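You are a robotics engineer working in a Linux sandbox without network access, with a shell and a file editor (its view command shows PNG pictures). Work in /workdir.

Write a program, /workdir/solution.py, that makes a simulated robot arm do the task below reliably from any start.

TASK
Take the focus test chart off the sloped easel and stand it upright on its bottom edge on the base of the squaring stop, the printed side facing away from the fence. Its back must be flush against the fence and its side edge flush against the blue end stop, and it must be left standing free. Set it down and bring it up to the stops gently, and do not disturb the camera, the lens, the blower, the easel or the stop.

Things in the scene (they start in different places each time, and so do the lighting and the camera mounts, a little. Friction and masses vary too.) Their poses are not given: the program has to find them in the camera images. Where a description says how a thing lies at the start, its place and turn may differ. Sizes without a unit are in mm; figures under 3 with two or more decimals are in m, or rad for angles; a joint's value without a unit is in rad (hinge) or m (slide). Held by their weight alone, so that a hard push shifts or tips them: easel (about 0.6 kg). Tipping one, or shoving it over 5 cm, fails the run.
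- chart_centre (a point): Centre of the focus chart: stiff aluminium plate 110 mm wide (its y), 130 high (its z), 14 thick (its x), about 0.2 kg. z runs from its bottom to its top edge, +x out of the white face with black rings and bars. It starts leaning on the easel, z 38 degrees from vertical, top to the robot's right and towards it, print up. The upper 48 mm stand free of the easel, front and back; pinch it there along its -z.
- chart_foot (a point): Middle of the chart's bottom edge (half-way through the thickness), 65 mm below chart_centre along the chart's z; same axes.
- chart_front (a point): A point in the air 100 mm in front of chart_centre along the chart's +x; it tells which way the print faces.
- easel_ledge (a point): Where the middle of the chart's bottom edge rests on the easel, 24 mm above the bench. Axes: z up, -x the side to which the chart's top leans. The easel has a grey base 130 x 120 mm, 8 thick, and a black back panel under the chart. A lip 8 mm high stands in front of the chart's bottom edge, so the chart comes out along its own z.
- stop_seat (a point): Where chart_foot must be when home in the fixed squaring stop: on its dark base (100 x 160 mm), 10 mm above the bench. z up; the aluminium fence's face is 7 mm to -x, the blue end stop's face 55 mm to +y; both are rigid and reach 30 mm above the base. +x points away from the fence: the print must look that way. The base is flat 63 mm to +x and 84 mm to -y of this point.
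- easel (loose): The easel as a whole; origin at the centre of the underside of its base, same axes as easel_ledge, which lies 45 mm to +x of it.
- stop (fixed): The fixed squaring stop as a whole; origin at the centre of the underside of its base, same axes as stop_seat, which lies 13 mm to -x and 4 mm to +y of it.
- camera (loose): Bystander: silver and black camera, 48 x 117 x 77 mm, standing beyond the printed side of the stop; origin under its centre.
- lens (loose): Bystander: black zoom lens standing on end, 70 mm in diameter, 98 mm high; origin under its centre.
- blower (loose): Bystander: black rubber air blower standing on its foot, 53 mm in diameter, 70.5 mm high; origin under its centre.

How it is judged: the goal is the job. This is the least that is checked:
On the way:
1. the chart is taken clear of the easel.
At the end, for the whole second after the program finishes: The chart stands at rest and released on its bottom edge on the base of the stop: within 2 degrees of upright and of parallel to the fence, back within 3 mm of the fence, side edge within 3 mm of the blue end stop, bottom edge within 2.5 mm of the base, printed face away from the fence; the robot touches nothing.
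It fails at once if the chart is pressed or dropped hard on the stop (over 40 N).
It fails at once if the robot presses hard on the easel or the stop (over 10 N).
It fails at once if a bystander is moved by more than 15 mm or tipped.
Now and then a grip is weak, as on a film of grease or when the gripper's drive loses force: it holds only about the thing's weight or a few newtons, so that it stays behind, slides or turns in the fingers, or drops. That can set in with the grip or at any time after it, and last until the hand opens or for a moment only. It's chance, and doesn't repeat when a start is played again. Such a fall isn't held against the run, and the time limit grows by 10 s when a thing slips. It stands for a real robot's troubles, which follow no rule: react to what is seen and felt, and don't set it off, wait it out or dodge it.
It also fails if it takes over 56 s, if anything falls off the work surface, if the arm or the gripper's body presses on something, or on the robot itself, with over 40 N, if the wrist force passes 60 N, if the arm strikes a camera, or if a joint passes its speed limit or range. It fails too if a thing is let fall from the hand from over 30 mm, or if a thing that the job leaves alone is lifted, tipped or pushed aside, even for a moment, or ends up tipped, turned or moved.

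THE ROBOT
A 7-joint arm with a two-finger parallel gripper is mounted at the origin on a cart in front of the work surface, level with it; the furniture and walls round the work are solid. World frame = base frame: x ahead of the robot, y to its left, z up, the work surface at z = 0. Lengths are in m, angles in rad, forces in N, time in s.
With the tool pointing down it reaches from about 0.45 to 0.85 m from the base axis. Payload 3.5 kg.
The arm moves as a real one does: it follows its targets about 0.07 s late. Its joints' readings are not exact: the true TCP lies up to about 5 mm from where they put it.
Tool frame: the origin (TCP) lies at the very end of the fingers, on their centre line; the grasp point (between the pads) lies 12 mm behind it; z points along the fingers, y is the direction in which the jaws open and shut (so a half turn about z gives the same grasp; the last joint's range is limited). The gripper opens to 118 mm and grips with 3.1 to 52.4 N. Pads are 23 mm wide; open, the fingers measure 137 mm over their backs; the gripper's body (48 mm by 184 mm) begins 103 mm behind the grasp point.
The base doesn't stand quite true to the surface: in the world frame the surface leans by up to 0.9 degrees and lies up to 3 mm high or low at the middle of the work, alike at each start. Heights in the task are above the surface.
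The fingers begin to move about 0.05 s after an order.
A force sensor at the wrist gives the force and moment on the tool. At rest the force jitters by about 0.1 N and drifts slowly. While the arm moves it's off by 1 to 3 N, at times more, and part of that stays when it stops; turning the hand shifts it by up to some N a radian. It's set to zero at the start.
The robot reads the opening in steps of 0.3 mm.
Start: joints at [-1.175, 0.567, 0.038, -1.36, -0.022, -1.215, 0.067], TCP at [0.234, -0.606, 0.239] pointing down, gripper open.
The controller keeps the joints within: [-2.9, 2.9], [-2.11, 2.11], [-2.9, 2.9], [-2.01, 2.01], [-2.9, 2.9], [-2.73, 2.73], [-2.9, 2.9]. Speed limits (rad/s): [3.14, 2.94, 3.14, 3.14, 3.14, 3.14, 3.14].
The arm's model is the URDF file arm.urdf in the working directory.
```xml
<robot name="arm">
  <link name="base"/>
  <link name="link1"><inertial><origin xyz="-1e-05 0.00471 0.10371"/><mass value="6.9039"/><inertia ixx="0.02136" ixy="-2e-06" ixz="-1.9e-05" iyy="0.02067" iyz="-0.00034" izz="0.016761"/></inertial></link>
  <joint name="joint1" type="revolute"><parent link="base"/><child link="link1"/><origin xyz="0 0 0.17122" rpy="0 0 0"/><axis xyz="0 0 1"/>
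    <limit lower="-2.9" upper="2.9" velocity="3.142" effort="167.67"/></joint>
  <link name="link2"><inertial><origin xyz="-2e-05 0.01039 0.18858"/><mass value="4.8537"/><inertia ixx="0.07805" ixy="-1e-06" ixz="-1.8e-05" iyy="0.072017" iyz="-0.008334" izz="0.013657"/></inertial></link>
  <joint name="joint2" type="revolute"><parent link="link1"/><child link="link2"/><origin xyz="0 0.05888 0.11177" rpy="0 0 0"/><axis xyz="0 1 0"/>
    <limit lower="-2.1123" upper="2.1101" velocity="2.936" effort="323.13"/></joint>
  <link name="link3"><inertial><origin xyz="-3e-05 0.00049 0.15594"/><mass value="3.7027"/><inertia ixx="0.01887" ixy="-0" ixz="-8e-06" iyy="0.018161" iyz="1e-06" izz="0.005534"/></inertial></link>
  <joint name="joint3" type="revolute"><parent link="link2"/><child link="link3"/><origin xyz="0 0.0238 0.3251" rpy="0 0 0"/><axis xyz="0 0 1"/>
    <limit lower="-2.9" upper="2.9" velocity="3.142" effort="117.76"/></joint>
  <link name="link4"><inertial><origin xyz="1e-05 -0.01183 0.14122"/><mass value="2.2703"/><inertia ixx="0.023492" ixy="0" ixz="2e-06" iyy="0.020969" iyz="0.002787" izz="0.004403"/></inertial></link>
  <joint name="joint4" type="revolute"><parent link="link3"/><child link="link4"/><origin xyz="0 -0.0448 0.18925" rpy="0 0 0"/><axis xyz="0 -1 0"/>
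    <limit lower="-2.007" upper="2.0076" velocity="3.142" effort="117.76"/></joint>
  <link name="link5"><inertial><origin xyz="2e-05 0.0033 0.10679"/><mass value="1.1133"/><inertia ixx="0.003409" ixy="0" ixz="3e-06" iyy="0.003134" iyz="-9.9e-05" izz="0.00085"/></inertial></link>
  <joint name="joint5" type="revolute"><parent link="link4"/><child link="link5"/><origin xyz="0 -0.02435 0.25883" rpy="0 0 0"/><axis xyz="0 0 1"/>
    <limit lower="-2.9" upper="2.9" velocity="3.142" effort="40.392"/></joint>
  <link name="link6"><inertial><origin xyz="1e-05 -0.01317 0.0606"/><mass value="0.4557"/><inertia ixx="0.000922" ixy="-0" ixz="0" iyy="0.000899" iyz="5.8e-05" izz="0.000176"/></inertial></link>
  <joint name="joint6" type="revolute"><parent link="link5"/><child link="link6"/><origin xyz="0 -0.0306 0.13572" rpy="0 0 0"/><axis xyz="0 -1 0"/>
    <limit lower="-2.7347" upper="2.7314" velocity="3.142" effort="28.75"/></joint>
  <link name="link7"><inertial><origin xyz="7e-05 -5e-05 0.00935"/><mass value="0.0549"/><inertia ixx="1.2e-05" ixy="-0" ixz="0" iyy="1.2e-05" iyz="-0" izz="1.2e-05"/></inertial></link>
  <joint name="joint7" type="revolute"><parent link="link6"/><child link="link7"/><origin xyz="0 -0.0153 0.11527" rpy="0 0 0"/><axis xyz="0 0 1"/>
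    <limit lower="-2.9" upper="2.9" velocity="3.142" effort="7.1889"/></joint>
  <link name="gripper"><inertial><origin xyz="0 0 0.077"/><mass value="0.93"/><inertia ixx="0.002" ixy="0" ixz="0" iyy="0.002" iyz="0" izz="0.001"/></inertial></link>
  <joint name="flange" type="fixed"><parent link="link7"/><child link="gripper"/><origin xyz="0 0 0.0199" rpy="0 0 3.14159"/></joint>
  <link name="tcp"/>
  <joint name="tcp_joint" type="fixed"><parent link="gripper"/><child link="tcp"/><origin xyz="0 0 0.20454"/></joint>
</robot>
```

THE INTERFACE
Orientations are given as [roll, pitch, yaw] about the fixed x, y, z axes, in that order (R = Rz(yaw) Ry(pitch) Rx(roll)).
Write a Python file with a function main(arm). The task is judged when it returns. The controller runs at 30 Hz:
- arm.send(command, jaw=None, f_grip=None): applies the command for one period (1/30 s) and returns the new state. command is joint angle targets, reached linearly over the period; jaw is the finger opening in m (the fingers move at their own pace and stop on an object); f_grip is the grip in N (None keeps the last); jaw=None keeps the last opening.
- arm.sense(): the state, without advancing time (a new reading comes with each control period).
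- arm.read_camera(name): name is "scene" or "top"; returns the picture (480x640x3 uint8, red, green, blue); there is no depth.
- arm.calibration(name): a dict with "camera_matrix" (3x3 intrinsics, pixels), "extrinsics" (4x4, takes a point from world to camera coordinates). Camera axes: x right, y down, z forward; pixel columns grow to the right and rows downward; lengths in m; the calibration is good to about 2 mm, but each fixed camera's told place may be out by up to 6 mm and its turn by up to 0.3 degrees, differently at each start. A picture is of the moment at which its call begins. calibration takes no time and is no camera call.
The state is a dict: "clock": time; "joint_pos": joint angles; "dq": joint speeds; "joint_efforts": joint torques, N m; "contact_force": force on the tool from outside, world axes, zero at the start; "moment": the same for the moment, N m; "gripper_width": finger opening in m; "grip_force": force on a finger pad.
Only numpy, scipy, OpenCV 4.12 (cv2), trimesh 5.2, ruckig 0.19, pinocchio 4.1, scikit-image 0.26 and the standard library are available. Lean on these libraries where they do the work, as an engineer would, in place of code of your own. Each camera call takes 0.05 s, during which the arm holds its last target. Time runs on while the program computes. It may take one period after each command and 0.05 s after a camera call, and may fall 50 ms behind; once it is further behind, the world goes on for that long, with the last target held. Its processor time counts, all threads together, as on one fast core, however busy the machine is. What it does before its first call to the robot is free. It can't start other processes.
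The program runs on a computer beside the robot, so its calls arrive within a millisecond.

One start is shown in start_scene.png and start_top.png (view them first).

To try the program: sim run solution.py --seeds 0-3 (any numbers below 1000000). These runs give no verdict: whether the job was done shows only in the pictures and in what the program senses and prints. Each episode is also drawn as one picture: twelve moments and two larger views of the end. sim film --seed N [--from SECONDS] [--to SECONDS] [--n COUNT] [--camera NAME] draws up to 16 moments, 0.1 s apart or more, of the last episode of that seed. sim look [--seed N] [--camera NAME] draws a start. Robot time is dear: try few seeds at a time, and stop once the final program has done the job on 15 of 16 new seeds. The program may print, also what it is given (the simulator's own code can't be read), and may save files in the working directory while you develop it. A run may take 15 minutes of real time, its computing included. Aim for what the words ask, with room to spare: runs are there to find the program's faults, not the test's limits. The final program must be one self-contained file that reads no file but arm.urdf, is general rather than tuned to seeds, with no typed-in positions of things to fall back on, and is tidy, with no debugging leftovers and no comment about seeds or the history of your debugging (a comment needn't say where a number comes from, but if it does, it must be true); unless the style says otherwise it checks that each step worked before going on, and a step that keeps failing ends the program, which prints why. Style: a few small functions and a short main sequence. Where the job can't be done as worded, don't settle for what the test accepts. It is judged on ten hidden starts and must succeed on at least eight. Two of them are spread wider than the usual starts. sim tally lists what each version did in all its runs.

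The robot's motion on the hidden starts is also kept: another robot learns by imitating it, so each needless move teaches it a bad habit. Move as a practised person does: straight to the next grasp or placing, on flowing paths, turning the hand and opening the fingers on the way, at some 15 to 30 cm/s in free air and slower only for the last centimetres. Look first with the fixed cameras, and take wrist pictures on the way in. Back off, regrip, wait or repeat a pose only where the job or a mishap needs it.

View /workdir/start_scene.png

View /workdir/start_top.png

```bash
cd /workdir; ls -la; cat arm.urdf | head -50; sim --help; nproc
```

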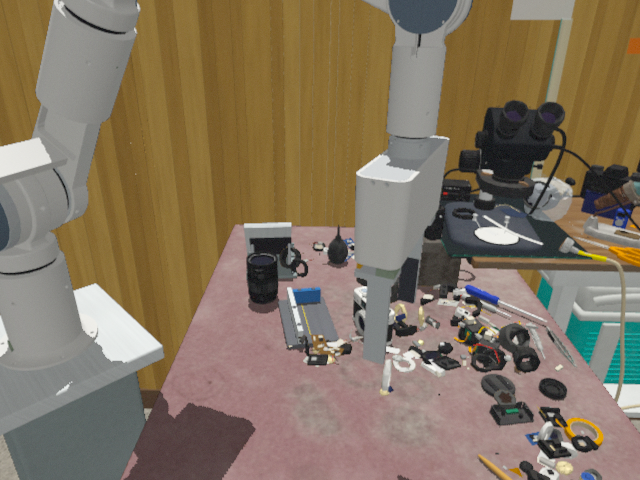

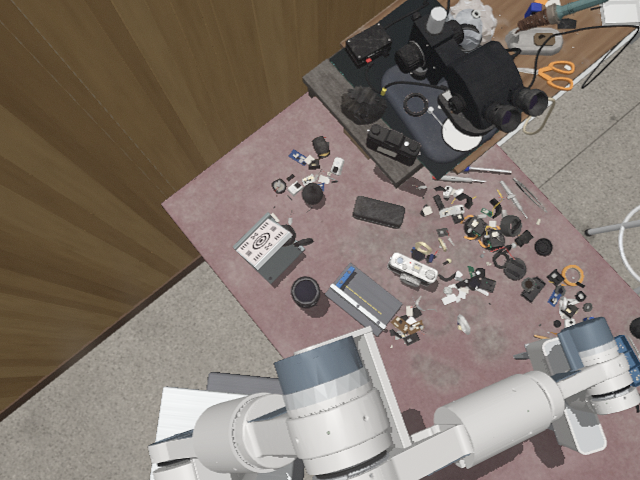

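```text
total 972
drwxr-xr-x  3 agent agent   4096 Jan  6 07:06 .
drwxr-xr-x 23 root  root    4096 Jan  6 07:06 ..
-rw-r--r--  1 agent agent   3471 Jan  1  1970 arm.urdf
drwxr-xr-x  2 agent agent   4096 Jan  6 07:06 pics
-rw-r--r--  1 agent agent 482431 Jan  1  1970 start_scene.png
-rw-r--r--  1 agent agent 491799 Jan  1  1970 start_top.png
<robot name="arm">
  <link name="base"/>
  <link name="link1"><inertial><origin xyz="-1e-05 0.00471 0.10371"/><mass value="6.9039"/><inertia ixx="0.02136" ixy="-2e-06" ixz="-1.9e-05" iyy="0.02067" iyz="-0.00034" izz="0.016761"/></inertial></link>
  <joint name="joint1" type="revolute"><parent link="base"/><child link="link1"/><origin xyz="0 0 0.17122" rpy="0 0 0"/><axis xyz="0 0 1"/>
    <limit lower="-2.9" upper="2.9" velocity="3.142" effort="167.67"/></joint>
  <link name="link2"><inertial><origin xyz="-2e-05 0.01039 0.18858"/><mass value="4.8537"/><inertia ixx="0.07805" ixy="-1e-06" ixz="-1.8e-05" iyy="0.072017" iyz="-0.008334" izz="0.013657"/></inertial></link>
  <joint name="joint2" type="revolute"><parent link="link1"/><child link="link2"/><origin xyz="0 0.05888 0.11177" rpy="0 0 0"/><axis xyz="0 1 0"/>
    <limit lower="-2.1123" upper="2.1101" velocity="2.936" effort="323.13"/></joint>
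  <link name="link3"><inertial><origin xyz="-3e-05 0.00049 0.15594"/><mass value="3.7027"/><inertia ixx="0.01887" ixy="-0" ixz="-8e-06" iyy="0.018161" iyz="1e-06" izz="0.005534"/></inertial></link>
  <joint name="joint3" type="revolute"><parent link="link2"/><child link="link3"/><origin xyz="0 0.0238 0.3251" rpy="0 0 0"/><axis xyz="0 0 1"/>
    <limit lower="-2.9" upper="2.9" velocity="3.142" effort="117.76"/></joint>
  <link name="link4"><inertial><origin xyz="1e-05 -0.01183 0.14122"/><mass value="2.2703"/><inertia ixx="0.023492" ixy="0" ixz="2e-06" iyy="0.020969" iyz="0.002787" izz="0.004403"/></inertial></link>
  <joint name="joint4" type="revolute"><parent link="link3"/><child link="link4"/><origin xyz="0 -0.0448 0.18925" rpy="0 0 0"/><axis xyz="0 -1 0"/>
    <limit lower="-2.007" upper="2.0076" velocity="3.142" effort="117.76"/></joint>
  <link name="link5"><inertial><origin xyz="2e-05 0.0033 0.10679"/><mass value="1.1133"/><inertia ixx="0.003409" ixy="0" ixz="3e-06" iyy="0.003134" iyz="-9.9e-05" izz="0.00085"/></inertial></link>
  <joint name="joint5" type="revolute"><parent link="link4"/><child link="link5"/><origin xyz="0 -0.02435 0.25883" rpy="0 0 0"/><axis xyz="0 0 1"/>
    <limit lower="-2.9" upper="2.9" velocity="3.142" effort="40.392"/></joint>
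  <link name="link6"><inertial><origin xyz="1e-05 -0.01317 0.0606"/><mass value="0.4557"/><inertia ixx="0.000922" ixy="-0" ixz="0" iyy="0.000899" iyz="5.8e-05" izz="0.000176"/></inertial></link>
  <joint name="joint6" type="revolute"><parent link="link5"/><child link="link6"/><origin xyz="0 -0.0306 0.13572" rpy="0 0 0"/><axis xyz="0 -1 0"/>
    <limit lower="-2.7347" upper="2.7314" velocity="3.142" effort="28.75"/></joint>
  <link name="link7"><inertial><origin xyz="7e-05 -5e-05 0.00935"/><mass value="0.0549"/><inertia ixx="1.2e-05" ixy="-0" ixz="0" iyy="1.2e-05" iyz="-0" izz="1.2e-05"/></inertial></link>
  <joint name="joint7" type="revolute"><parent link="link6"/><child link="link7"/><origin xyz="0 -0.0153 0.11527" rpy="0 0 0"/><axis xyz="0 0 1"/>
    <limit lower="-2.9" upper="2.9" velocity="3.142" effort="7.1889"/></joint>
  <link name="gripper"><inertial><origin xyz="0 0 0.077"/><mass value="0.93"/><inertia ixx="0.002" ixy="0" ixz="0" iyy="0.002" iyz="0" izz="0.001"/></inertial></link>
  <joint name="flange" type="fixed"><parent link="link7"/><child link="gripper"/><origin xyz="0 0 0.0199" rpy="0 0 3.14159"/></joint>
  <link name="tcp"/>
  <joint name="tcp_joint" type="fixed"><parent link="gripper"/><child link="tcp"/><origin xyz="0 0 0.20454"/></joint>
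</robot>usage: sim [-h] {run,look,film,tally} ...

positional arguments:
  {run,look,film,tally}

options:
  -h, --help            show this help message and exit
4
```

```bash
cd /workdir; sim run --help; sim look --help; sim film --help; ls pics; mkdir -p dev data
cat > dev/grab.py <<'E'
import numpy as np, cv2, pickle, glob, time
def main(arm):
    d={}
    for n in ("scene","top"):
        d[n]=arm.read_camera(n); d[n+"_cal"]=arm.calibration(n)
    d["top2"]=arm.read_camera("top")
    d["s"]=arm.sense()
    k=len(glob.glob("/workdir/data/g*.pkl"))
    pickle.dump(d,open(f"/workdir/data/g{k}_{time.time_ns()}.pkl","wb"))
    print(d["scene_cal"],d["top_cal"],d["s"])
E
sim run dev/grab.py --seeds 0; ls data pics
```

```text
usage: sim run [-h] [--seeds SEEDS] [--film] program

positional arguments:
  program

options:
  -h, --help     show this help message and exit
  --seeds SEEDS
  --film
usage: sim look [-h] [--seed SEED] [--camera CAMERA]

options:
  -h, --help       show this help message and exit
  --seed SEED
  --camera CAMERA
usage: sim film [-h] [--seed SEED] [--from START] [--to STOP] [--n N]
                [--camera CAMERA]

options:
  -h, --help       show this help message and exit
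  --seed SEED
  --from START
  --to STOP
  --n N
  --camera CAMERA
seed 0: ran (1.45 s)
  peaks (forces smoothed over 0.04 s; joint_speed as a share of its limit): {'wrist_N': 0.13, 'joint_speed': 0.0}
  printed:
    {'camera_matrix': array([[474.04316431,   0.        , 319.75897405],
           [  0.        , 474.04316431, 247.1057887 ],
           [  0.        ,   0.        ,   1.        ]]), 'extrinsics': array([[ 0.71747945, -0.69587551, -0.03131297, -0.50536563],
           [-0.30084254, -0.2690117 , -0.91494616,  0.19040004],
           [ 0.62826507,  0.66587534, -0.40235933,  0.90915941],
           [ 0.        ,  0.        ,  0.        ,  1.        ]])} {'camera_matrix': array([[591.16416672,   0.        , 321.86113316],
           [  0.        , 591.16416672, 239.3348469 ],
           [  0.        ,   0.        ,   1.        ]]), 'extrinsics': array([[-0.00424096, -0.99997049, -0.006405  , -0.1781185 ],
           [-0.9760088 ,  0.00553349, -0.21766077,  0.5401903 ],
           [ 0.21768979,  0.00532825, -0.97600347,  1.30325381],
           [ 0.        ,  0.        ,  0.        ,  1.        ]])} {'clock': 0.15, 'joint_pos': array([-1.17519443,  0.56744289,  0.03860691, -1.3606316 , -0.02200683,
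           -1.2152984 ,  0.066995  ]), 'dq': array([ 0.00066887,  0.000625  , -0.0008355 ,  0.00032567,  0.00182043,
            0.00085809,  0.00027612]), 'joint_efforts': array([-3.46876916e-01, -5.66444617e+01, -1.76792547e+00,  1.19065723e+01,
           -6.12496487e-01,  2.36523604e-02, -2.15127419e-02]), 'contact_force': array([-0.02208849,  0.08244779, -0.09115047]), 'moment': array([ 0.00303724, -0.00796707, -0.00243025]), 'grip_force': 0.0, 'gripper_width': 0.118016}
1 run
data:
g0_1799219238110131599.pkl

pics:
```

```bash
cd /workdir; rm data/*; sed -i 's/^    print.*//' dev/grab.py; sim run dev/grab.py --seeds 0-11 | tail -5; ls data pics . 
```

```text
seed 10: ran (1.45 s)
  peaks (forces smoothed over 0.04 s; joint_speed as a share of its limit): {'wrist_N': 0.13, 'joint_speed': 0.0}
seed 11: ran (1.45 s)
  peaks (forces smoothed over 0.04 s; joint_speed as a share of its limit): {'wrist_N': 0.13, 'joint_speed': 0.0}
12 run
.:
arm.urdf
data
dev
pics
start_scene.png
start_top.png

data:
g0_1799219252987947863.pkl
g10_1799219281072012343.pkl
g11_1799219281486483783.pkl
g1_1799219262750467109.pkl
g2_1799219262892446173.pkl
g3_1799219263162871092.pkl
g4_1799219266762582629.pkl
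g5_1799219272167262039.pkl
g6_1799219273400815237.pkl
g7_1799219273919347087.pkl
g8_1799219278401165523.pkl
g9_1799219279700538619.pkl

pics:
```

```bash
cd /workdir; cat > dev/view.py <<'E'
import pickle,glob,cv2,numpy as np
fs=sorted(glob.glob("data/g*.pkl"),key=lambda f:int(f.split('_')[1][:-4]))
D=[pickle.load(open(f,'rb')) for f in fs]
pickle.dump(D,open('data/all.pk','wb'))
for n,(x0,y0,w,h) in dict(top=(170,140,300,230),scene=(180,180,300,230)).items():
    ims=[cv2.resize(d[n][y0:y0+h,x0:x0+w,::-1],None,fx=1.6,fy=1.6,interpolation=cv2.INTER_CUBIC) for d in D]
    cv2.imwrite(f"pics/all_{n}.png",np.vstack([np.hstack(ims[i:i+4]) for i in range(0,12,4)]))
for d in D:
    for n in('top','scene'):
        E=d[n+'_cal']['extrinsics'];print(n,np.round(-E[:3,:3].T@E[:3,3],3),np.round(d[n+'_cal']['camera_matrix'][[0,0,1],[0,2,2]],1),end=' ')
    print(np.std(d['top'].astype(float)-d['top2']))
d=D[0]
cv2.imwrite("pics/z.png",np.hstack([cv2.resize(d['top'][190:350,220:420,::-1],None,fx=5,fy=5,interpolation=cv2.INTER_CUBIC),cv2.resize(d['scene'][200:360,210:380,::-1],None,fx=5,fy=5,interpolation=cv2.INTER_CUBIC)]))
E
python3 dev/view.py
```

View /workdir/pics/all_top.png

View /workdir/pics/all_scene.png

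View /workdir/pics/z.png

```text
top [ 0.243 -0.188  1.388] [591.2 321.9 239.3] scene [-0.151 -0.906  0.524] [474.  319.8 247.1] 1.5695704719704304
top [ 0.229 -0.206  1.413] [591.2 321.9 239.3] scene [-0.156 -0.906  0.533] [474.  319.8 247.1] 1.6876140759570304
top [ 0.244 -0.207  1.408] [591.2 321.9 239.3] scene [-0.147 -0.895  0.537] [474.  319.8 247.1] 1.6425231842957204
top [ 0.243 -0.199  1.384] [591.2 321.9 239.3] scene [-0.135 -0.887  0.527] [474.  319.8 247.1] 1.6854625752536117
top [ 0.245 -0.2    1.38 ] [591.2 321.9 239.3] scene [-0.14  -0.884  0.549] [474.  319.8 247.1] 1.8723171829053182
top [ 0.219 -0.201  1.41 ] [591.2 321.9 239.3] scene [-0.144 -0.878  0.526] [474.  319.8 247.1] 1.9355234769206033
top [ 0.244 -0.19   1.381] [591.2 321.9 239.3] scene [-0.165 -0.899  0.521] [474.  319.8 247.1] 1.8194153883198525
top [ 0.227 -0.219  1.411] [591.2 321.9 239.3] scene [-0.134 -0.878  0.55 ] [474.  319.8 247.1] 1.7486930640076646
top [ 0.218 -0.194  1.402] [591.2 321.9 239.3] scene [-0.166 -0.887  0.544] [474.  319.8 247.1] 1.8587323305706394
top [ 0.217 -0.205  1.408] [591.2 321.9 239.3] scene [-0.155 -0.874  0.525] [474.  319.8 247.1] 1.8495165463303402
top [ 0.232 -0.204  1.414] [591.2 321.9 239.3] scene [-0.164 -0.885  0.523] [474.  319.8 247.1] 1.5787586729872063
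top [ 0.22  -0.202  1.382] [591.2 321.9 239.3] scene [-0.164 -0.882  0.545] [474.  319.8 247.1] 1.6801860346043103
```

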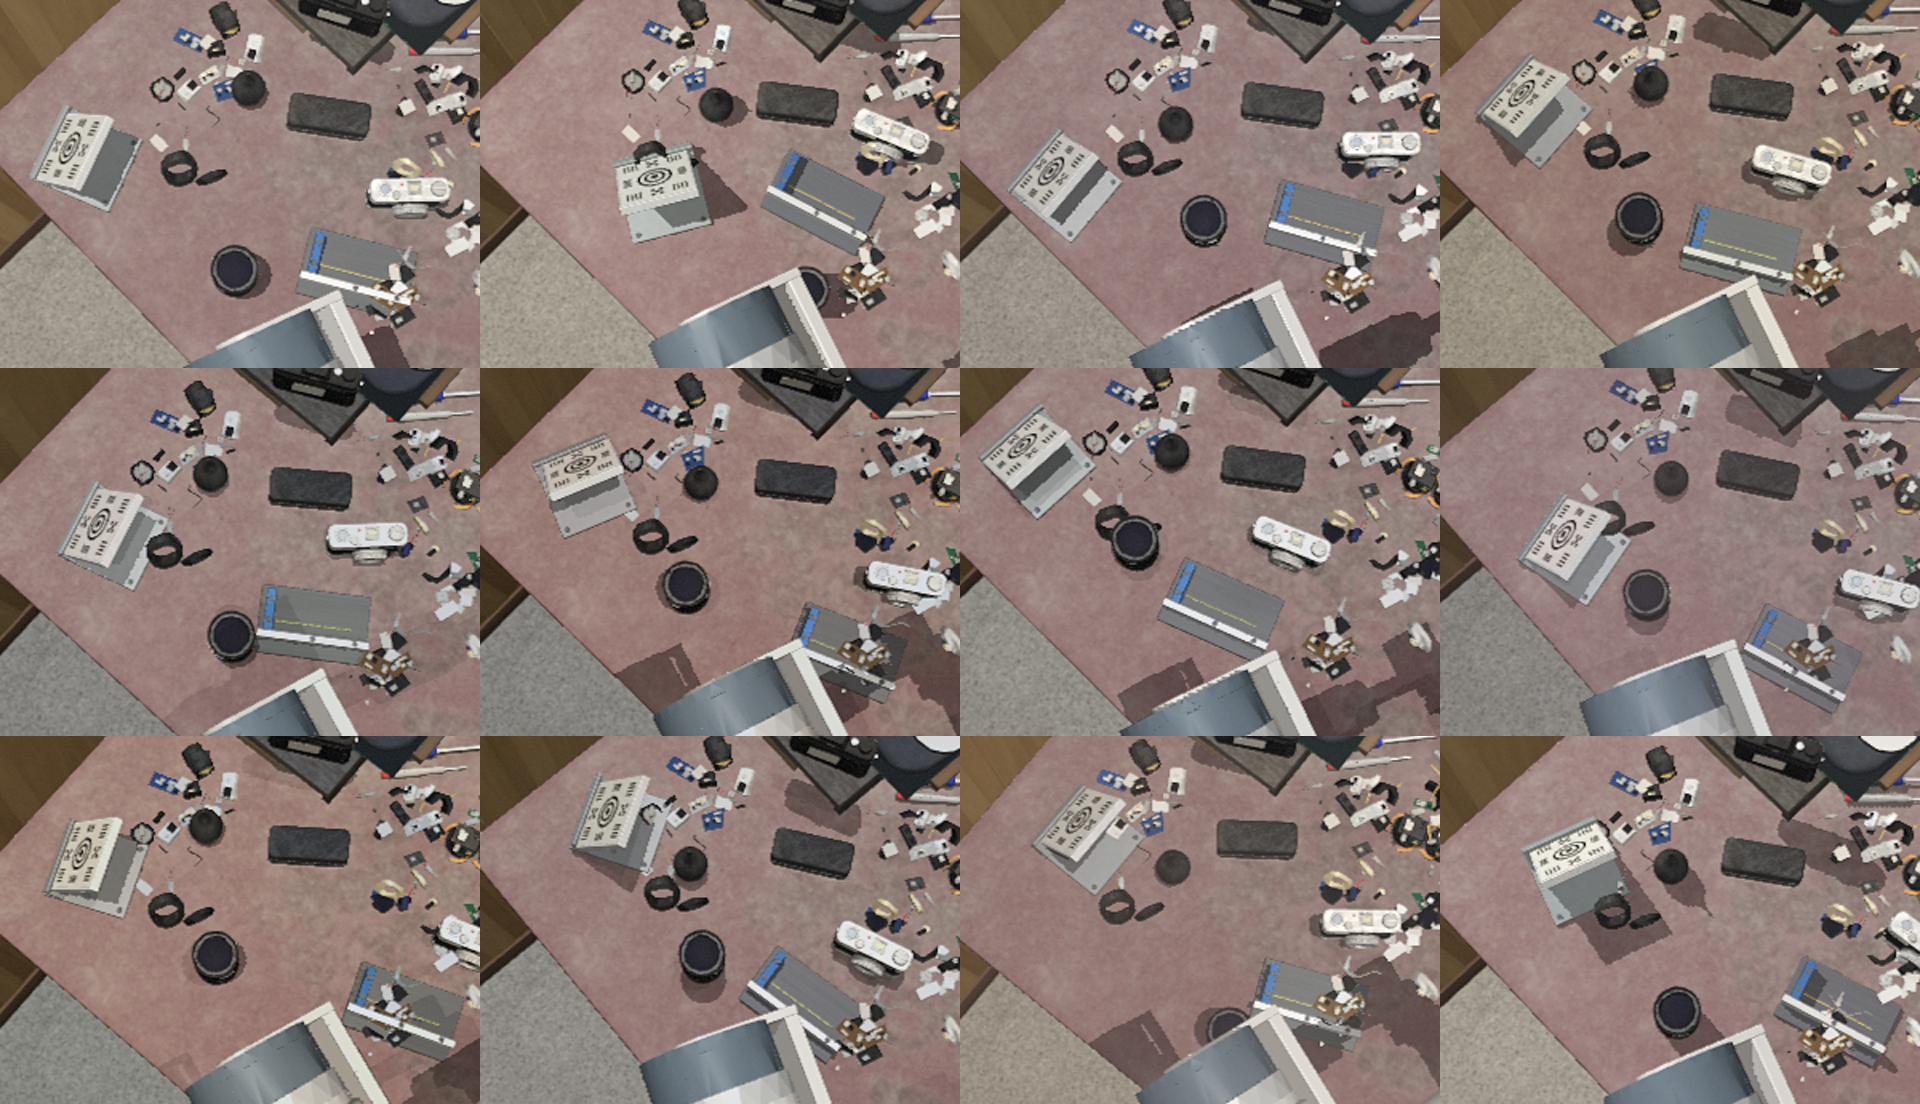

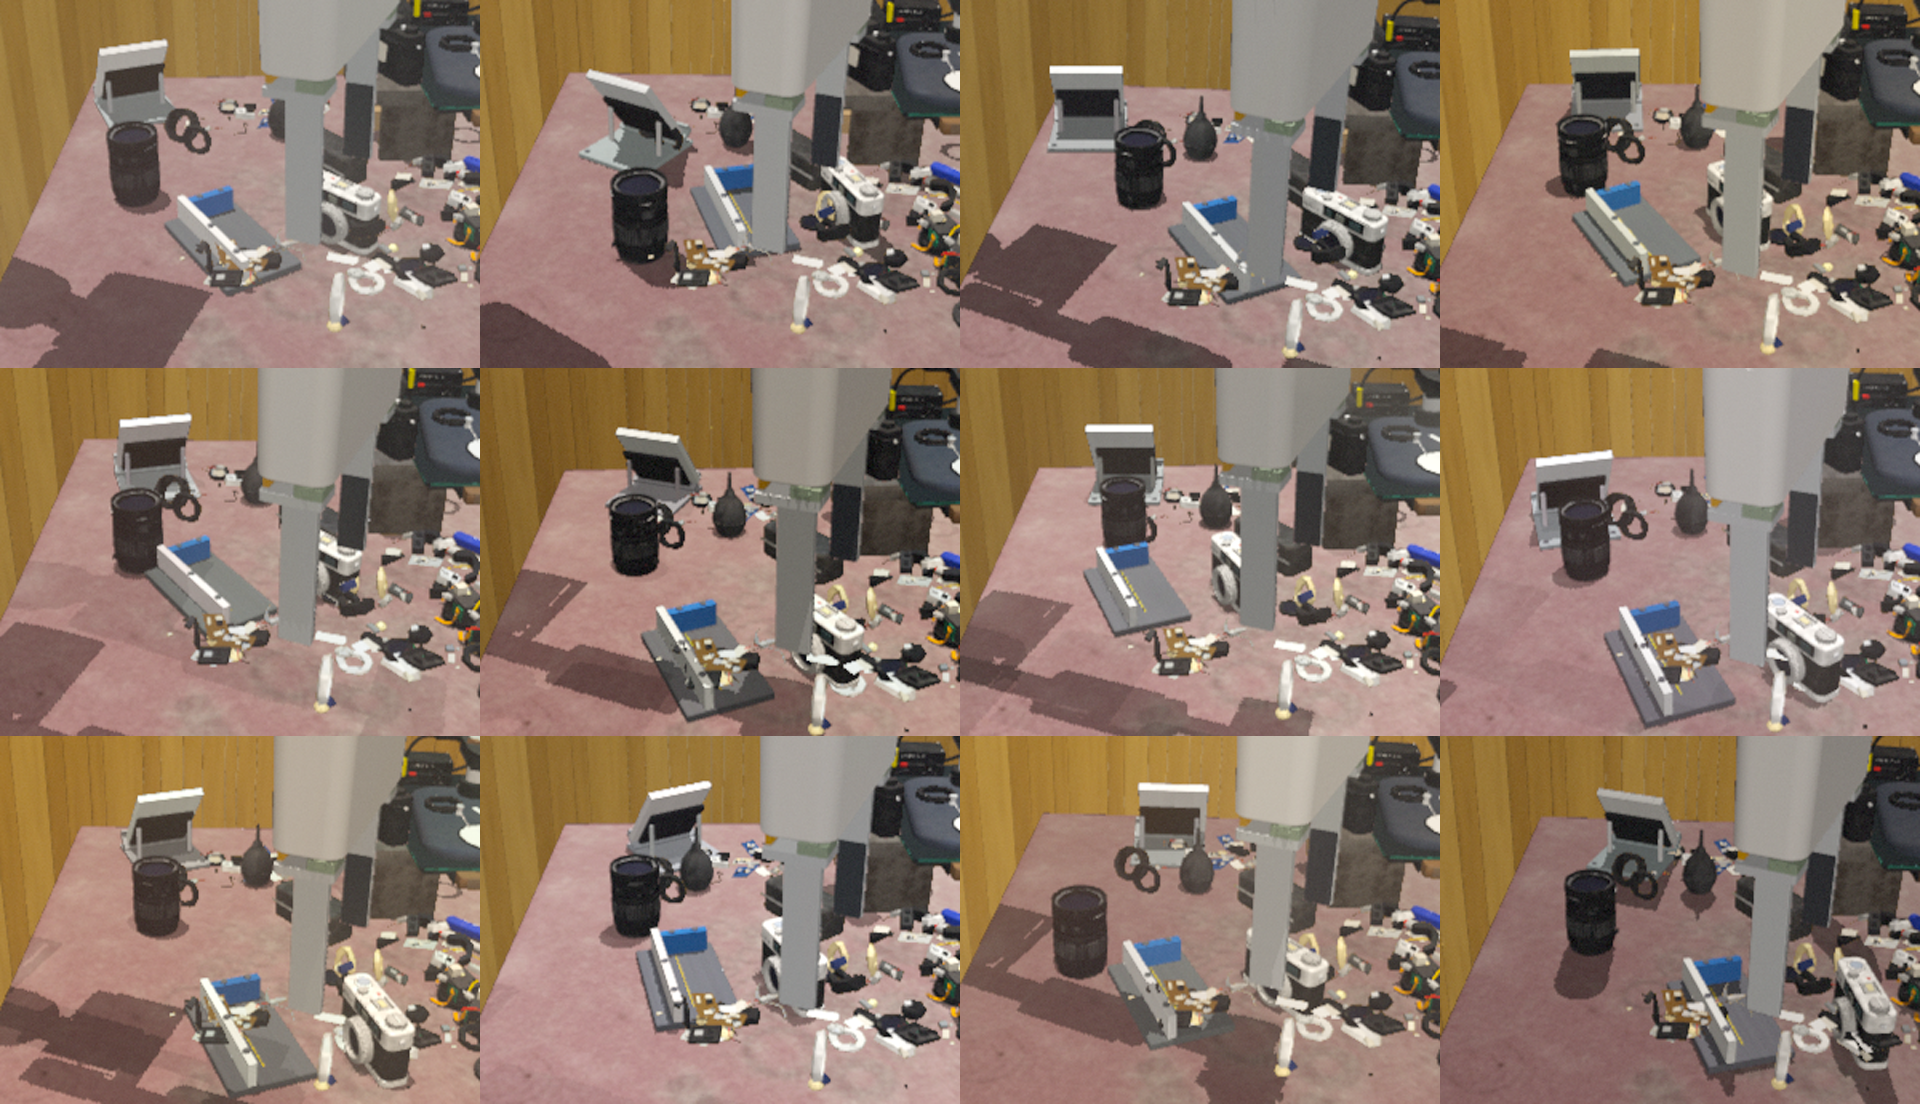

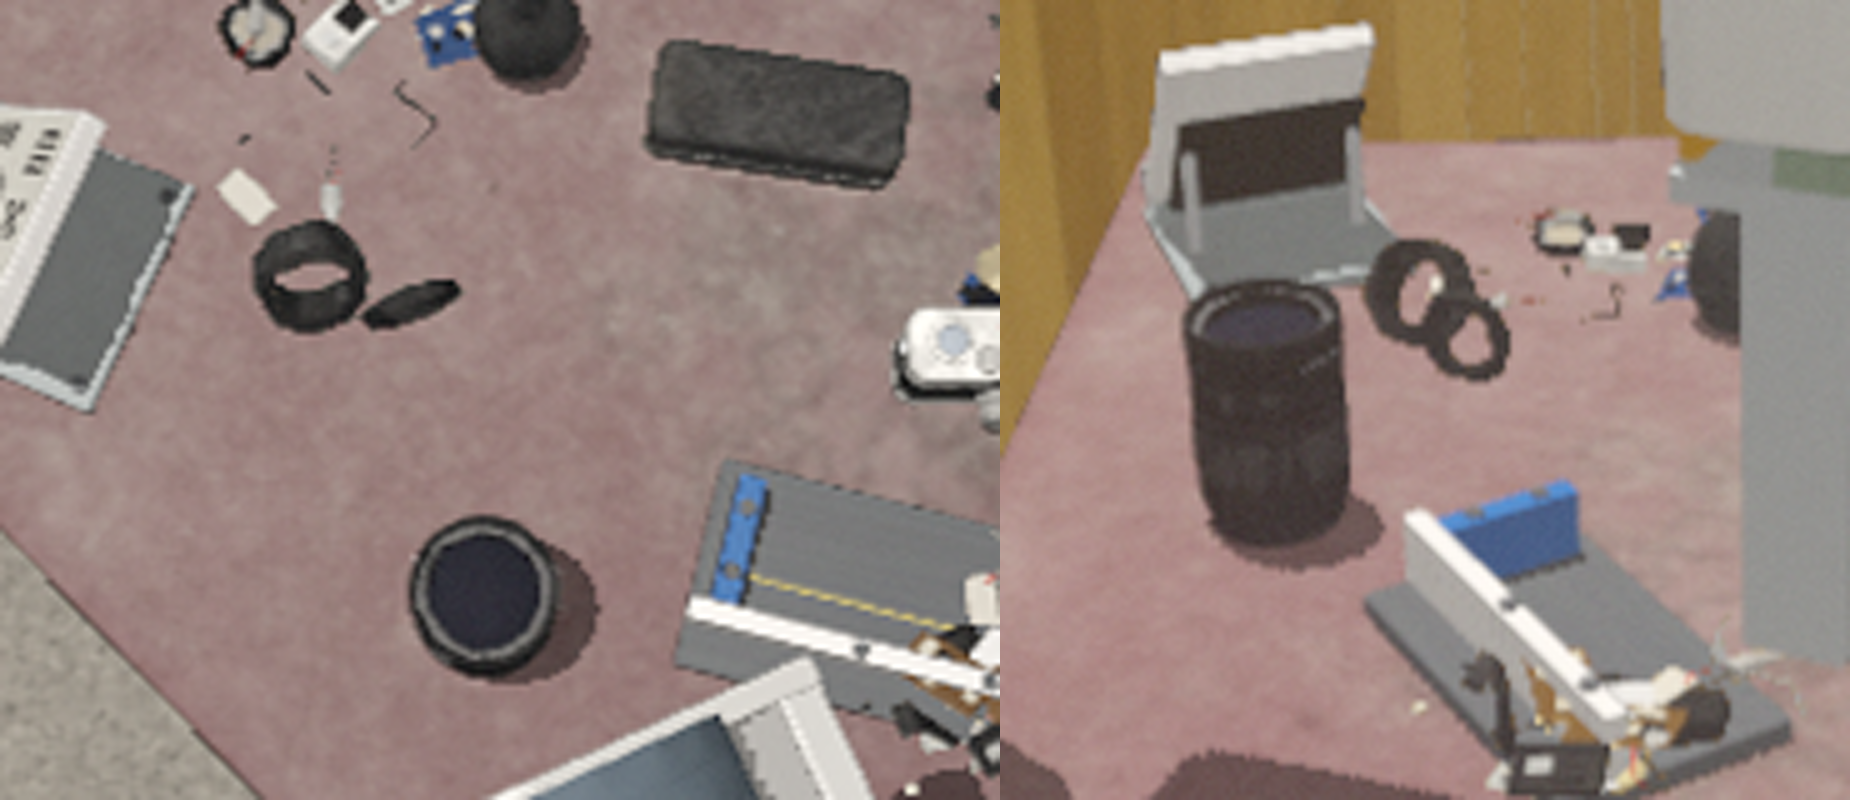

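```bash
cd /workdir; cat > dev/rect.py <<'E'
import pickle,cv2,numpy as np
D=pickle.load(open('data/all.pk','rb'))
def back(cal,uv,z):
    K,E=cal['camera_matrix'],cal['extrinsics'];c=-E[:3,:3].T@E[:3,3];r=E[:3,:3].T@np.linalg.solve(K,[*uv,1]);return c+r*(z-c[2])/r[2]
cc=[(72,148),(175,178),(92,170),(82,93),(98,155),(102,97),(65,76),(122,160),(85,120),(130,80),(118,84),(130,116)]
bb=[(316,250),(310,170),(325,205),(262,228),(270,238),(325,258),(222,213),(322,260),(365,252),(290,236),(312,246),(360,243)]
A=[];B=[]
for d,c,b in zip(D,cc,bb):
    c=np.array(c)/1.6+[170,140];b=np.array(b)/1.6+[170,140]
    print(back(d['top_cal'],c,.08).round(3),back(d['top_cal'],b,.04).round(3))
    A.append(cv2.resize(cv2.getRectSubPix(d['top'],(80,80),tuple(c)),None,fx=6,fy=6,interpolation=cv2.INTER_CUBIC)[...,::-1])
    B.append(cv2.resize(cv2.getRectSubPix(d['top'],(96,96),tuple(b+[25,15])),None,fx=5,fy=5,interpolation=cv2.INTER_CUBIC)[...,::-1])
cv2.imwrite('pics/z.png',np.vstack([np.hstack(A[:4]),np.hstack([B[i] for i in (1,3,4,6)])]))
E
python3 dev/rect.py
```

View /workdir/pics/z.png

```text
[0.552 0.062 0.08 ] [ 0.41  -0.284  0.04 ]
[ 0.493 -0.094  0.08 ] [ 0.508 -0.291  0.04 ]
[0.503 0.023 0.08 ] [ 0.454 -0.312  0.04 ]
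[0.6  0.03 0.08] [ 0.407 -0.223  0.04 ]
[0.558 0.001 0.08 ] [ 0.428 -0.233  0.04 ]
[0.627 0.007 0.08 ] [ 0.383 -0.31   0.04 ]
[0.636 0.036 0.08 ] [ 0.442 -0.186  0.04 ]
[ 0.499 -0.029  0.08 ] [ 0.376 -0.325  0.04 ]
[0.608 0.019 0.08 ] [ 0.383 -0.367  0.04 ]
[ 0.634 -0.003  0.08 ] [ 0.427 -0.253  0.04 ]
[ 0.654 -0.045  0.08 ] [ 0.387 -0.298  0.04 ]
[ 0.594 -0.028  0.08 ] [ 0.422 -0.359  0.04 ]
```

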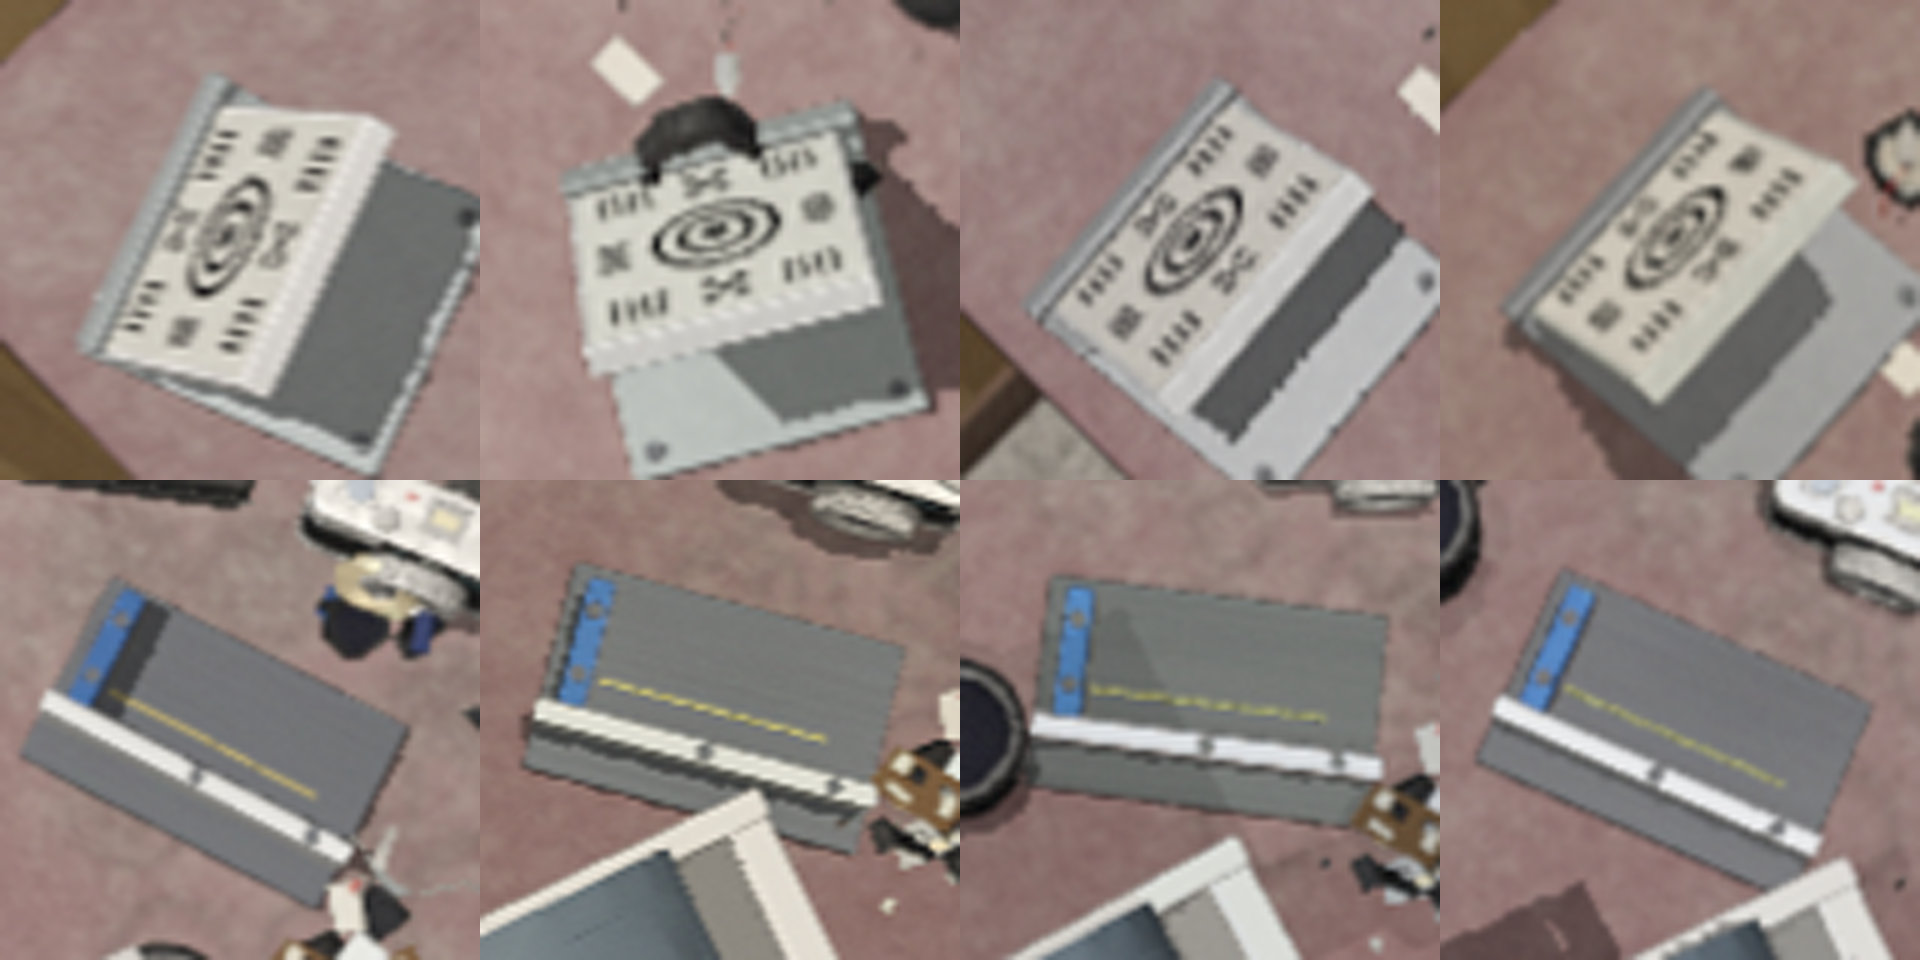

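```bash
cd /workdir; cat > dev/rect2.py <<'E'
import pickle,cv2,numpy as np
from scipy.spatial.transform import Rotation as Rot
from scipy.optimize import minimize
D=pickle.load(open('data/all.pk','rb'))
def back(cal,uv,z):
    K,E=cal['camera_matrix'],cal['extrinsics'];c=-E[:3,:3].T@E[:3,3];r=E[:3,:3].T@np.linalg.solve(K,[*uv,1]);return c+r*(z-c[2])/r[2]
def proj(cal,P):
    p=(P@cal['extrinsics'][:3,:3].T+cal['extrinsics'][:3,3])@cal['camera_matrix'].T;return (p[...,:2]/p[...,2:]).astype(np.float32)
cc=[(72,148),(175,178),(92,170),(82,93),(98,155),(102,97),(65,76),(122,160),(85,120),(130,80),(118,84),(130,116)]
bb=[(316,250),(310,170),(325,205),(262,228),(270,238),(325,258),(222,213),(322,260),(365,252),(290,236),(312,246),(360,243)]
def rect(d,p,kind,s=1):
    if kind=='c':
        R=Rot.from_euler('yz',[-np.radians(38),p[2]]).as_matrix();o=np.array([p[0],p[1],.0795])
        u,v=np.meshgrid(np.arange(-70,70.1,s),np.arange(80,-80.1,-s));P=o+(u[...,None]*R[:,1]+v[...,None]*R[:,2])/1e3
    else:
        R=Rot.from_euler('z',p[2]).as_matrix();o=np.array([p[0],p[1],.04 if kind=='s' else .01])
        u,v=np.meshgrid(np.arange(100,-110.1,-s),np.arange(80,-60.1,-s));P=o+(u[...,None]*R[:,1]+v[...,None]*R[:,0])/1e3
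    return cv2.remap(d['top'],proj(d['top_cal'],P),None,cv2.INTER_CUBIC).astype(np.float32),u,v
def cs(d,p):
    im,u,v=rect(d,p,'c',2);g=im.mean(2);m=(abs(u)<50)&(abs(v)<56)
    return -(np.corrcoef(g[m],g[::-1][m])[0,1]+np.corrcoef(g[m],g[:,::-1][m])[0,1])
def ss(d,p):
    im,u,v=rect(d,p,'s',1);w=im.min(2);b=np.clip(im[...,2]-im[...,0],0,80)
    return -(w[(v<-7)&(v>-19)&(u>-30)&(u<76)].mean()+b[(u>55)&(u<67)&(v>-7)&(v<48)].mean())
C=[];S=[];S2=[];PP=[]
for d,c,b in zip(D,cc,bb):
    c=back(d['top_cal'],np.array(c)/1.6+[170,140],.0795);b=back(d['top_cal'],np.array(b)/1.6+[170,140],.04)
    o=lambda f,p:minimize(lambda x:f(d,x*[1,1,15]),np.array(p)/[1,1,15],method='Nelder-Mead',options=dict(initial_simplex=np.array(p)/[1,1,15]+np.vstack([np.zeros(3),np.eye(3)*.003]),xatol=2e-5))
    r=min((o(cs,[c[0],c[1],y]) for y in np.radians([10,25,40,55,70,80])),key=lambda r:r.fun);p=r.x*[1,1,15];C.append(rect(d,p,'c',.25)[0])
    r2=min((o(ss,[b[0]-.02*np.cos(y)+.061*np.sin(y),b[1]-.02*np.sin(y)-.061*np.cos(y),y]) for y in np.radians([-5,-15,-25,-35])),key=lambda r:r.fun);p2=r2.x*[1,1,15];S.append(rect(d,p2,'s',.25)[0]);S2.append(rect(d,p2,'b',.25)[0])
    print(p[:2].round(3),np.degrees(p[2]).round(1),round(r.fun,2),p2[:2].round(3),np.degrees(p2[2]).round(1));PP.append((p,p2))
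pickle.dump(PP,open('data/pp.pk','wb'))
def grid(im,x0,y0):
    im=np.clip(im,0,255).astype(np.uint8)[...,::-1].copy()
    for x in range(0,im.shape[1],40): im[::8,x]=(0,0,255) if x!=x0 else (0,255,0)
    for y in range(0,im.shape[0],40): im[y,::8]=(0,0,255) if y!=y0 else (0,255,0)
    return im
m=np.mean(C,0);np.save('data/tex.npy',m)
cv2.imwrite('pics/z.png',cv2.resize(grid(m,280,320),None,fx=1.6,fy=1.6))
cv2.imwrite('pics/z2.png',np.hstack([grid(np.median(S,0),400,320),grid(np.median(S2,0),400,320)]))
E
python3 dev/rect2.py
```

View /workdir/pics/z.png

View /workdir/pics/z2.png

```text
[0.553 0.067] 66.3 -1.84 [ 0.37  -0.338] -14.6
[ 0.496 -0.093] 13.2 -1.8 [ 0.457 -0.329] -29.4
[0.502 0.026] 50.3 -1.87 [ 0.418 -0.364] -16.5
[0.601 0.031] 48.7 -1.84 [ 0.371 -0.272] -15.8
[0.558 0.001] 60.3 -1.85 [ 0.392 -0.288] -11.5
[0.629 0.011] 21.3 -1.76 [ 0.338 -0.361] -23.7
[0.638 0.037] 42.4 -1.16 [ 0.395 -0.233] -24.6
[ 0.505 -0.039] 59.7 -1.06 [ 0.331 -0.375] -24.9
[0.613 0.015] -3.0 -1.2 [ 0.339 -0.412] -25.8
[0.632 0.005] 75.8 -1.04 [ 0.38  -0.293] -32.9
[ 0.655 -0.045] 44.6 -1.81 [ 0.342 -0.342] -22.9
[ 0.598 -0.026] 26.5 -1.75 [ 0.375 -0.408] -27.3
```

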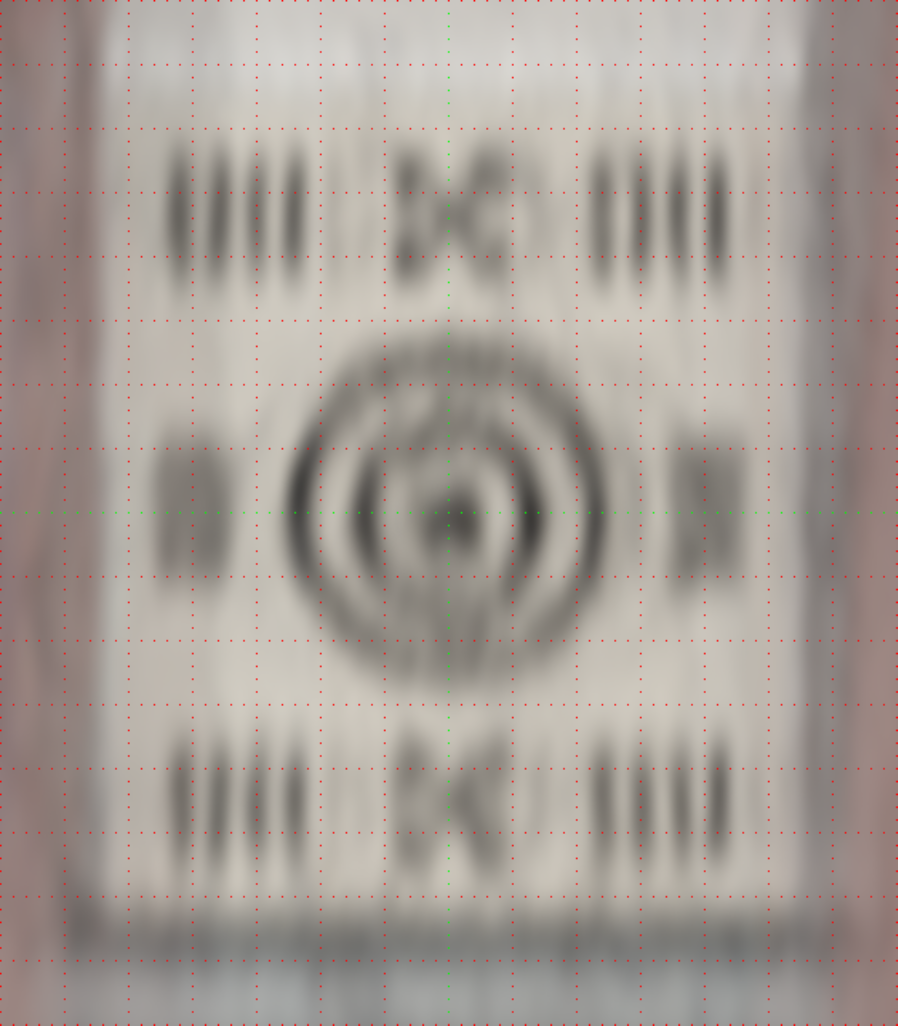

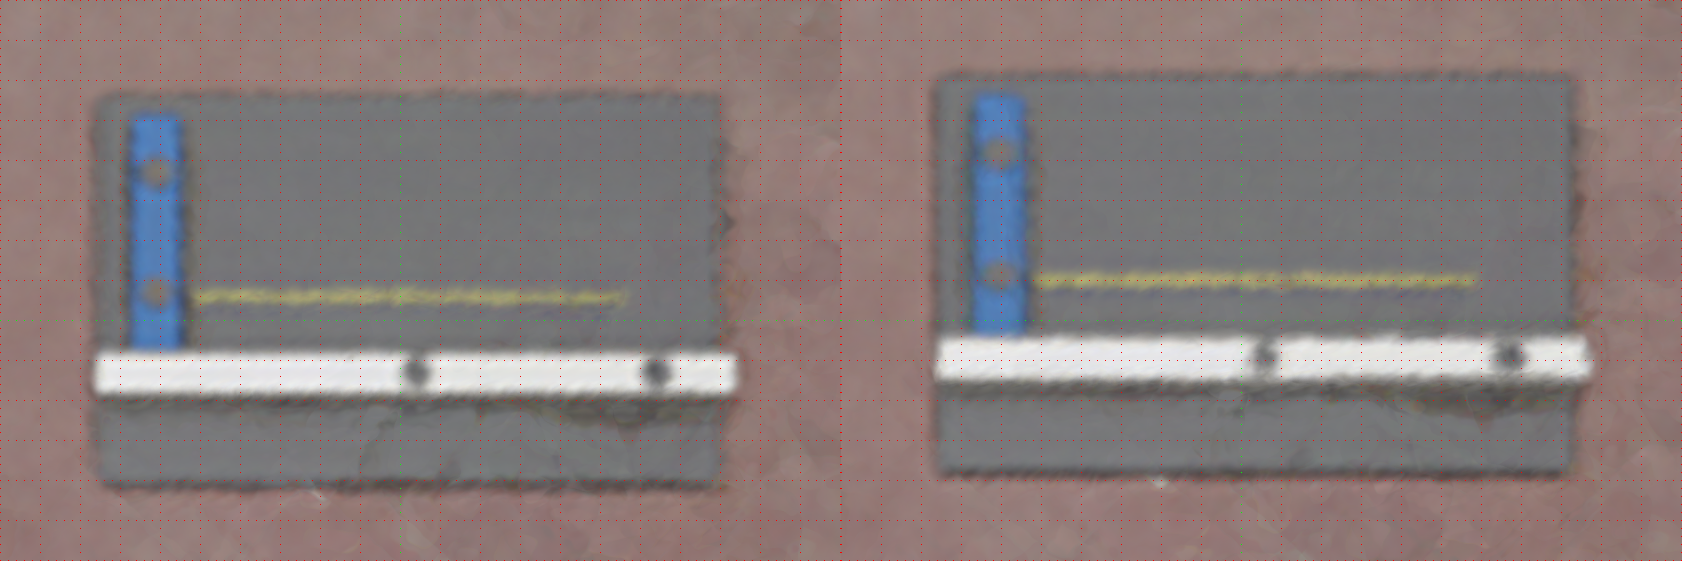

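```bash
cd /workdir; cat > dev/reach.py <<'E'
import pickle,numpy as np,pinocchio as pin
from scipy.spatial.transform import Rotation as Rot
from scipy.optimize import least_squares
m=pin.buildModelFromUrdf('arm.urdf');d=m.createData();f=m.getFrameId('tcp')
def fk(q): pin.framesForwardKinematics(m,d,q);return d.oMf[f].copy()
q0=np.array([-1.175,0.567,0.038,-1.36,-0.022,-1.215,0.067]);print(fk(q0))
lim=np.array([2.9,2.11,2.9,2.5,2.9,2.73,2.9])
def ik(R,p,q,j3=0):
    T=pin.SE3(R,p);r=least_squares(lambda q:np.r_[pin.log6(fk(q).actInv(T)).vector,.01*(q[2]-j3)],q,bounds=(-lim,lim));return r.x.round(2)
PP=pickle.load(open('data/pp.pk','rb'));PP[8][0][2]=1.25
for c,s in PP:
    R=Rot.from_euler('yz',[-np.radians(38),c[2]]).as_matrix();p=np.array([c[0],c[1],.0795])-.007*R[:,0]+.03*R[:,2]
    Rs=Rot.from_euler('z',s[2]).as_matrix();ps=np.array([s[0],s[1],.105])
    for sg in (1,-1):
        G=np.array([[0,sg,0],[sg,0,0],[0,0,-1.]])
        print(sg,ik(R@G,p,q0),ik(R@G,p,q0,-.8)[3],ik(R@G,p,q0,.8)[3],ik(Rs@G,ps,q0),ik(Rs@G,ps,q0,-.8)[3],ik(Rs@G,ps,q0,.8)[3])
E
python3 dev/reach.py
```

```text
  R =
    0.360237    -0.932861 -0.000196538
   -0.932861    -0.360237   -8.833e-05
 1.15995e-05  0.000215162           -1
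  p =  0.234213 -0.606432  0.238304

1 [-0.29  0.59 -0.   -1.94  1.   -0.81  2.48] -1.81 -2.09 [-0.67  0.48  0.   -1.93 -0.   -0.73 -1.99] -1.76 -2.11
-1 [-0.29  0.59  0.   -1.94  1.   -0.81 -0.66] -1.81 -2.1 [-0.67  0.48 -0.   -1.93  0.   -0.73  1.15] -1.76 -2.11
1 [-0.07  0.57 -0.5  -2.5  -1.02  0.78 -1.17] -2.47 -2.5 [-0.57  0.57  0.   -1.76 -0.   -0.81 -1.62] -1.59 -1.95
-1 [-0.58  0.42  0.   -2.37  1.85 -0.48 -1.  ] -2.26 -2.5 [-0.57  0.57 -0.   -1.76  0.   -0.81  1.52] -1.59 -1.95
1 [-0.41  0.49 -0.   -2.17  1.23 -0.68  2.35] -2.06 -2.31 [-0.66  0.56  0.   -1.79 -0.   -0.8  -1.94] -1.61 -1.97
-1 [-0.41  0.49  0.   -2.17  1.23 -0.68 -0.79] -2.06 -2.31 [-0.66  0.56 -0.   -1.79  0.   -0.8   1.2 ] -1.61 -1.97
1 [-0.3   0.57 -0.   -1.96  1.16 -0.66  2.59] -1.84 -2.08 [-0.56  0.42  0.   -2.04 -0.   -0.68 -1.86] -1.86 -2.21
-1 [-0.3   0.57  0.   -1.96  1.16 -0.66 -0.55] -1.84 -2.13 [-0.56  0.42 -0.   -2.04  0.   -0.68  1.28] -1.86 -2.21
1 [-0.4   0.59 -0.   -1.93  0.99 -0.82  2.48] -1.8 -2.08 [-0.57  0.46  0.   -1.97 -0.   -0.71 -1.94] -1.8 -2.15
-1 [-0.4   0.59  0.   -1.93  0.99 -0.82 -0.66] -1.8 -2.09 [-0.57  0.46 -0.   -1.97  0.   -0.71  1.2 ] -1.8 -2.15
1 [-0.22  0.52 -0.   -2.08  1.68 -0.35  2.54] -1.98 -2.28 [-0.75  0.47  0.   -1.95 -0.   -0.72 -1.91] -1.77 -2.13
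-1 [-0.22  0.52  0.   -2.08  1.68 -0.35 -0.6 ] -1.98 -2.28 [-0.75  0.47 -0.   -1.95  0.   -0.72  1.23] -1.77 -2.13
1 [-0.25  0.59 -0.   -1.93  1.22 -0.58  2.68] -1.81 -2.02 [-0.46  0.42  0.   -2.04 -0.   -0.68 -1.6 ] -1.87 -2.22
-1 [-0.25  0.59  0.   -1.93  1.22 -0.58 -0.46] -1.81 -2.1 [-0.46  0.42 -0.   -2.04  0.   -0.68  1.54] -1.87 -2.22
1 [-0.53  0.56 -0.   -2.01  0.96 -0.85  2.38] -1.88 -2.17 [-0.78  0.48  0.   -1.94 -0.   -0.73 -1.92] -1.76 -2.11
-1 [-0.53  0.56  0.   -2.01  0.96 -0.85 -0.76] -1.88 -2.17 [-0.78  0.48 -0.   -1.94  0.   -0.73  1.22] -1.76 -2.11
1 [-0.33  0.7  -0.   -1.68  0.84 -0.97  2.56] -1.55 -1.82 [-0.82  0.53  0.   -1.84 -0.   -0.77 -1.94] -1.67 -2.03
-1 [-0.33  0.7   0.   -1.68  0.84 -0.97 -0.58] -1.55 -1.86 [-0.82  0.53 -0.   -1.84  0.   -0.77  1.2 ] -1.67 -2.03
1 [-0.34  0.75 -0.   -1.58  0.79 -1.05  2.57] -1.44 -1.72 [-0.59  0.45  0.   -1.99 -0.   -0.7  -1.59] -1.81 -2.16
-1 [-0.34  0.75  0.   -1.58  0.79 -1.05 -0.58] -1.44 -1.76 [-0.59  0.45 -0.   -1.99  0.   -0.7   1.55] -1.81 -2.16
1 [-0.39  0.64 -0.   -1.8   1.06 -0.71  2.71] -1.68 -1.88 [-0.72  0.46  0.   -1.98 -0.   -0.71 -1.89] -1.8 -2.15
-1 [-0.39  0.64  0.   -1.8   1.06 -0.71 -0.43] -1.68 -1.99 [-0.72  0.46 -0.   -1.98  0.   -0.71  1.25] -1.8 -2.15
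1 [-0.35  0.51 -0.   -2.1   1.51 -0.46  2.52] -2.0 -2.23 [-0.77  0.55  0.   -1.79 -0.   -0.8  -1.86] -1.61 -1.97
-1 [-0.35  0.51  0.   -2.1   1.51 -0.46 -0.63] -2.0 -2.23 [-0.77  0.55 -0.   -1.79  0.   -0.8   1.28] -1.61 -1.97
```

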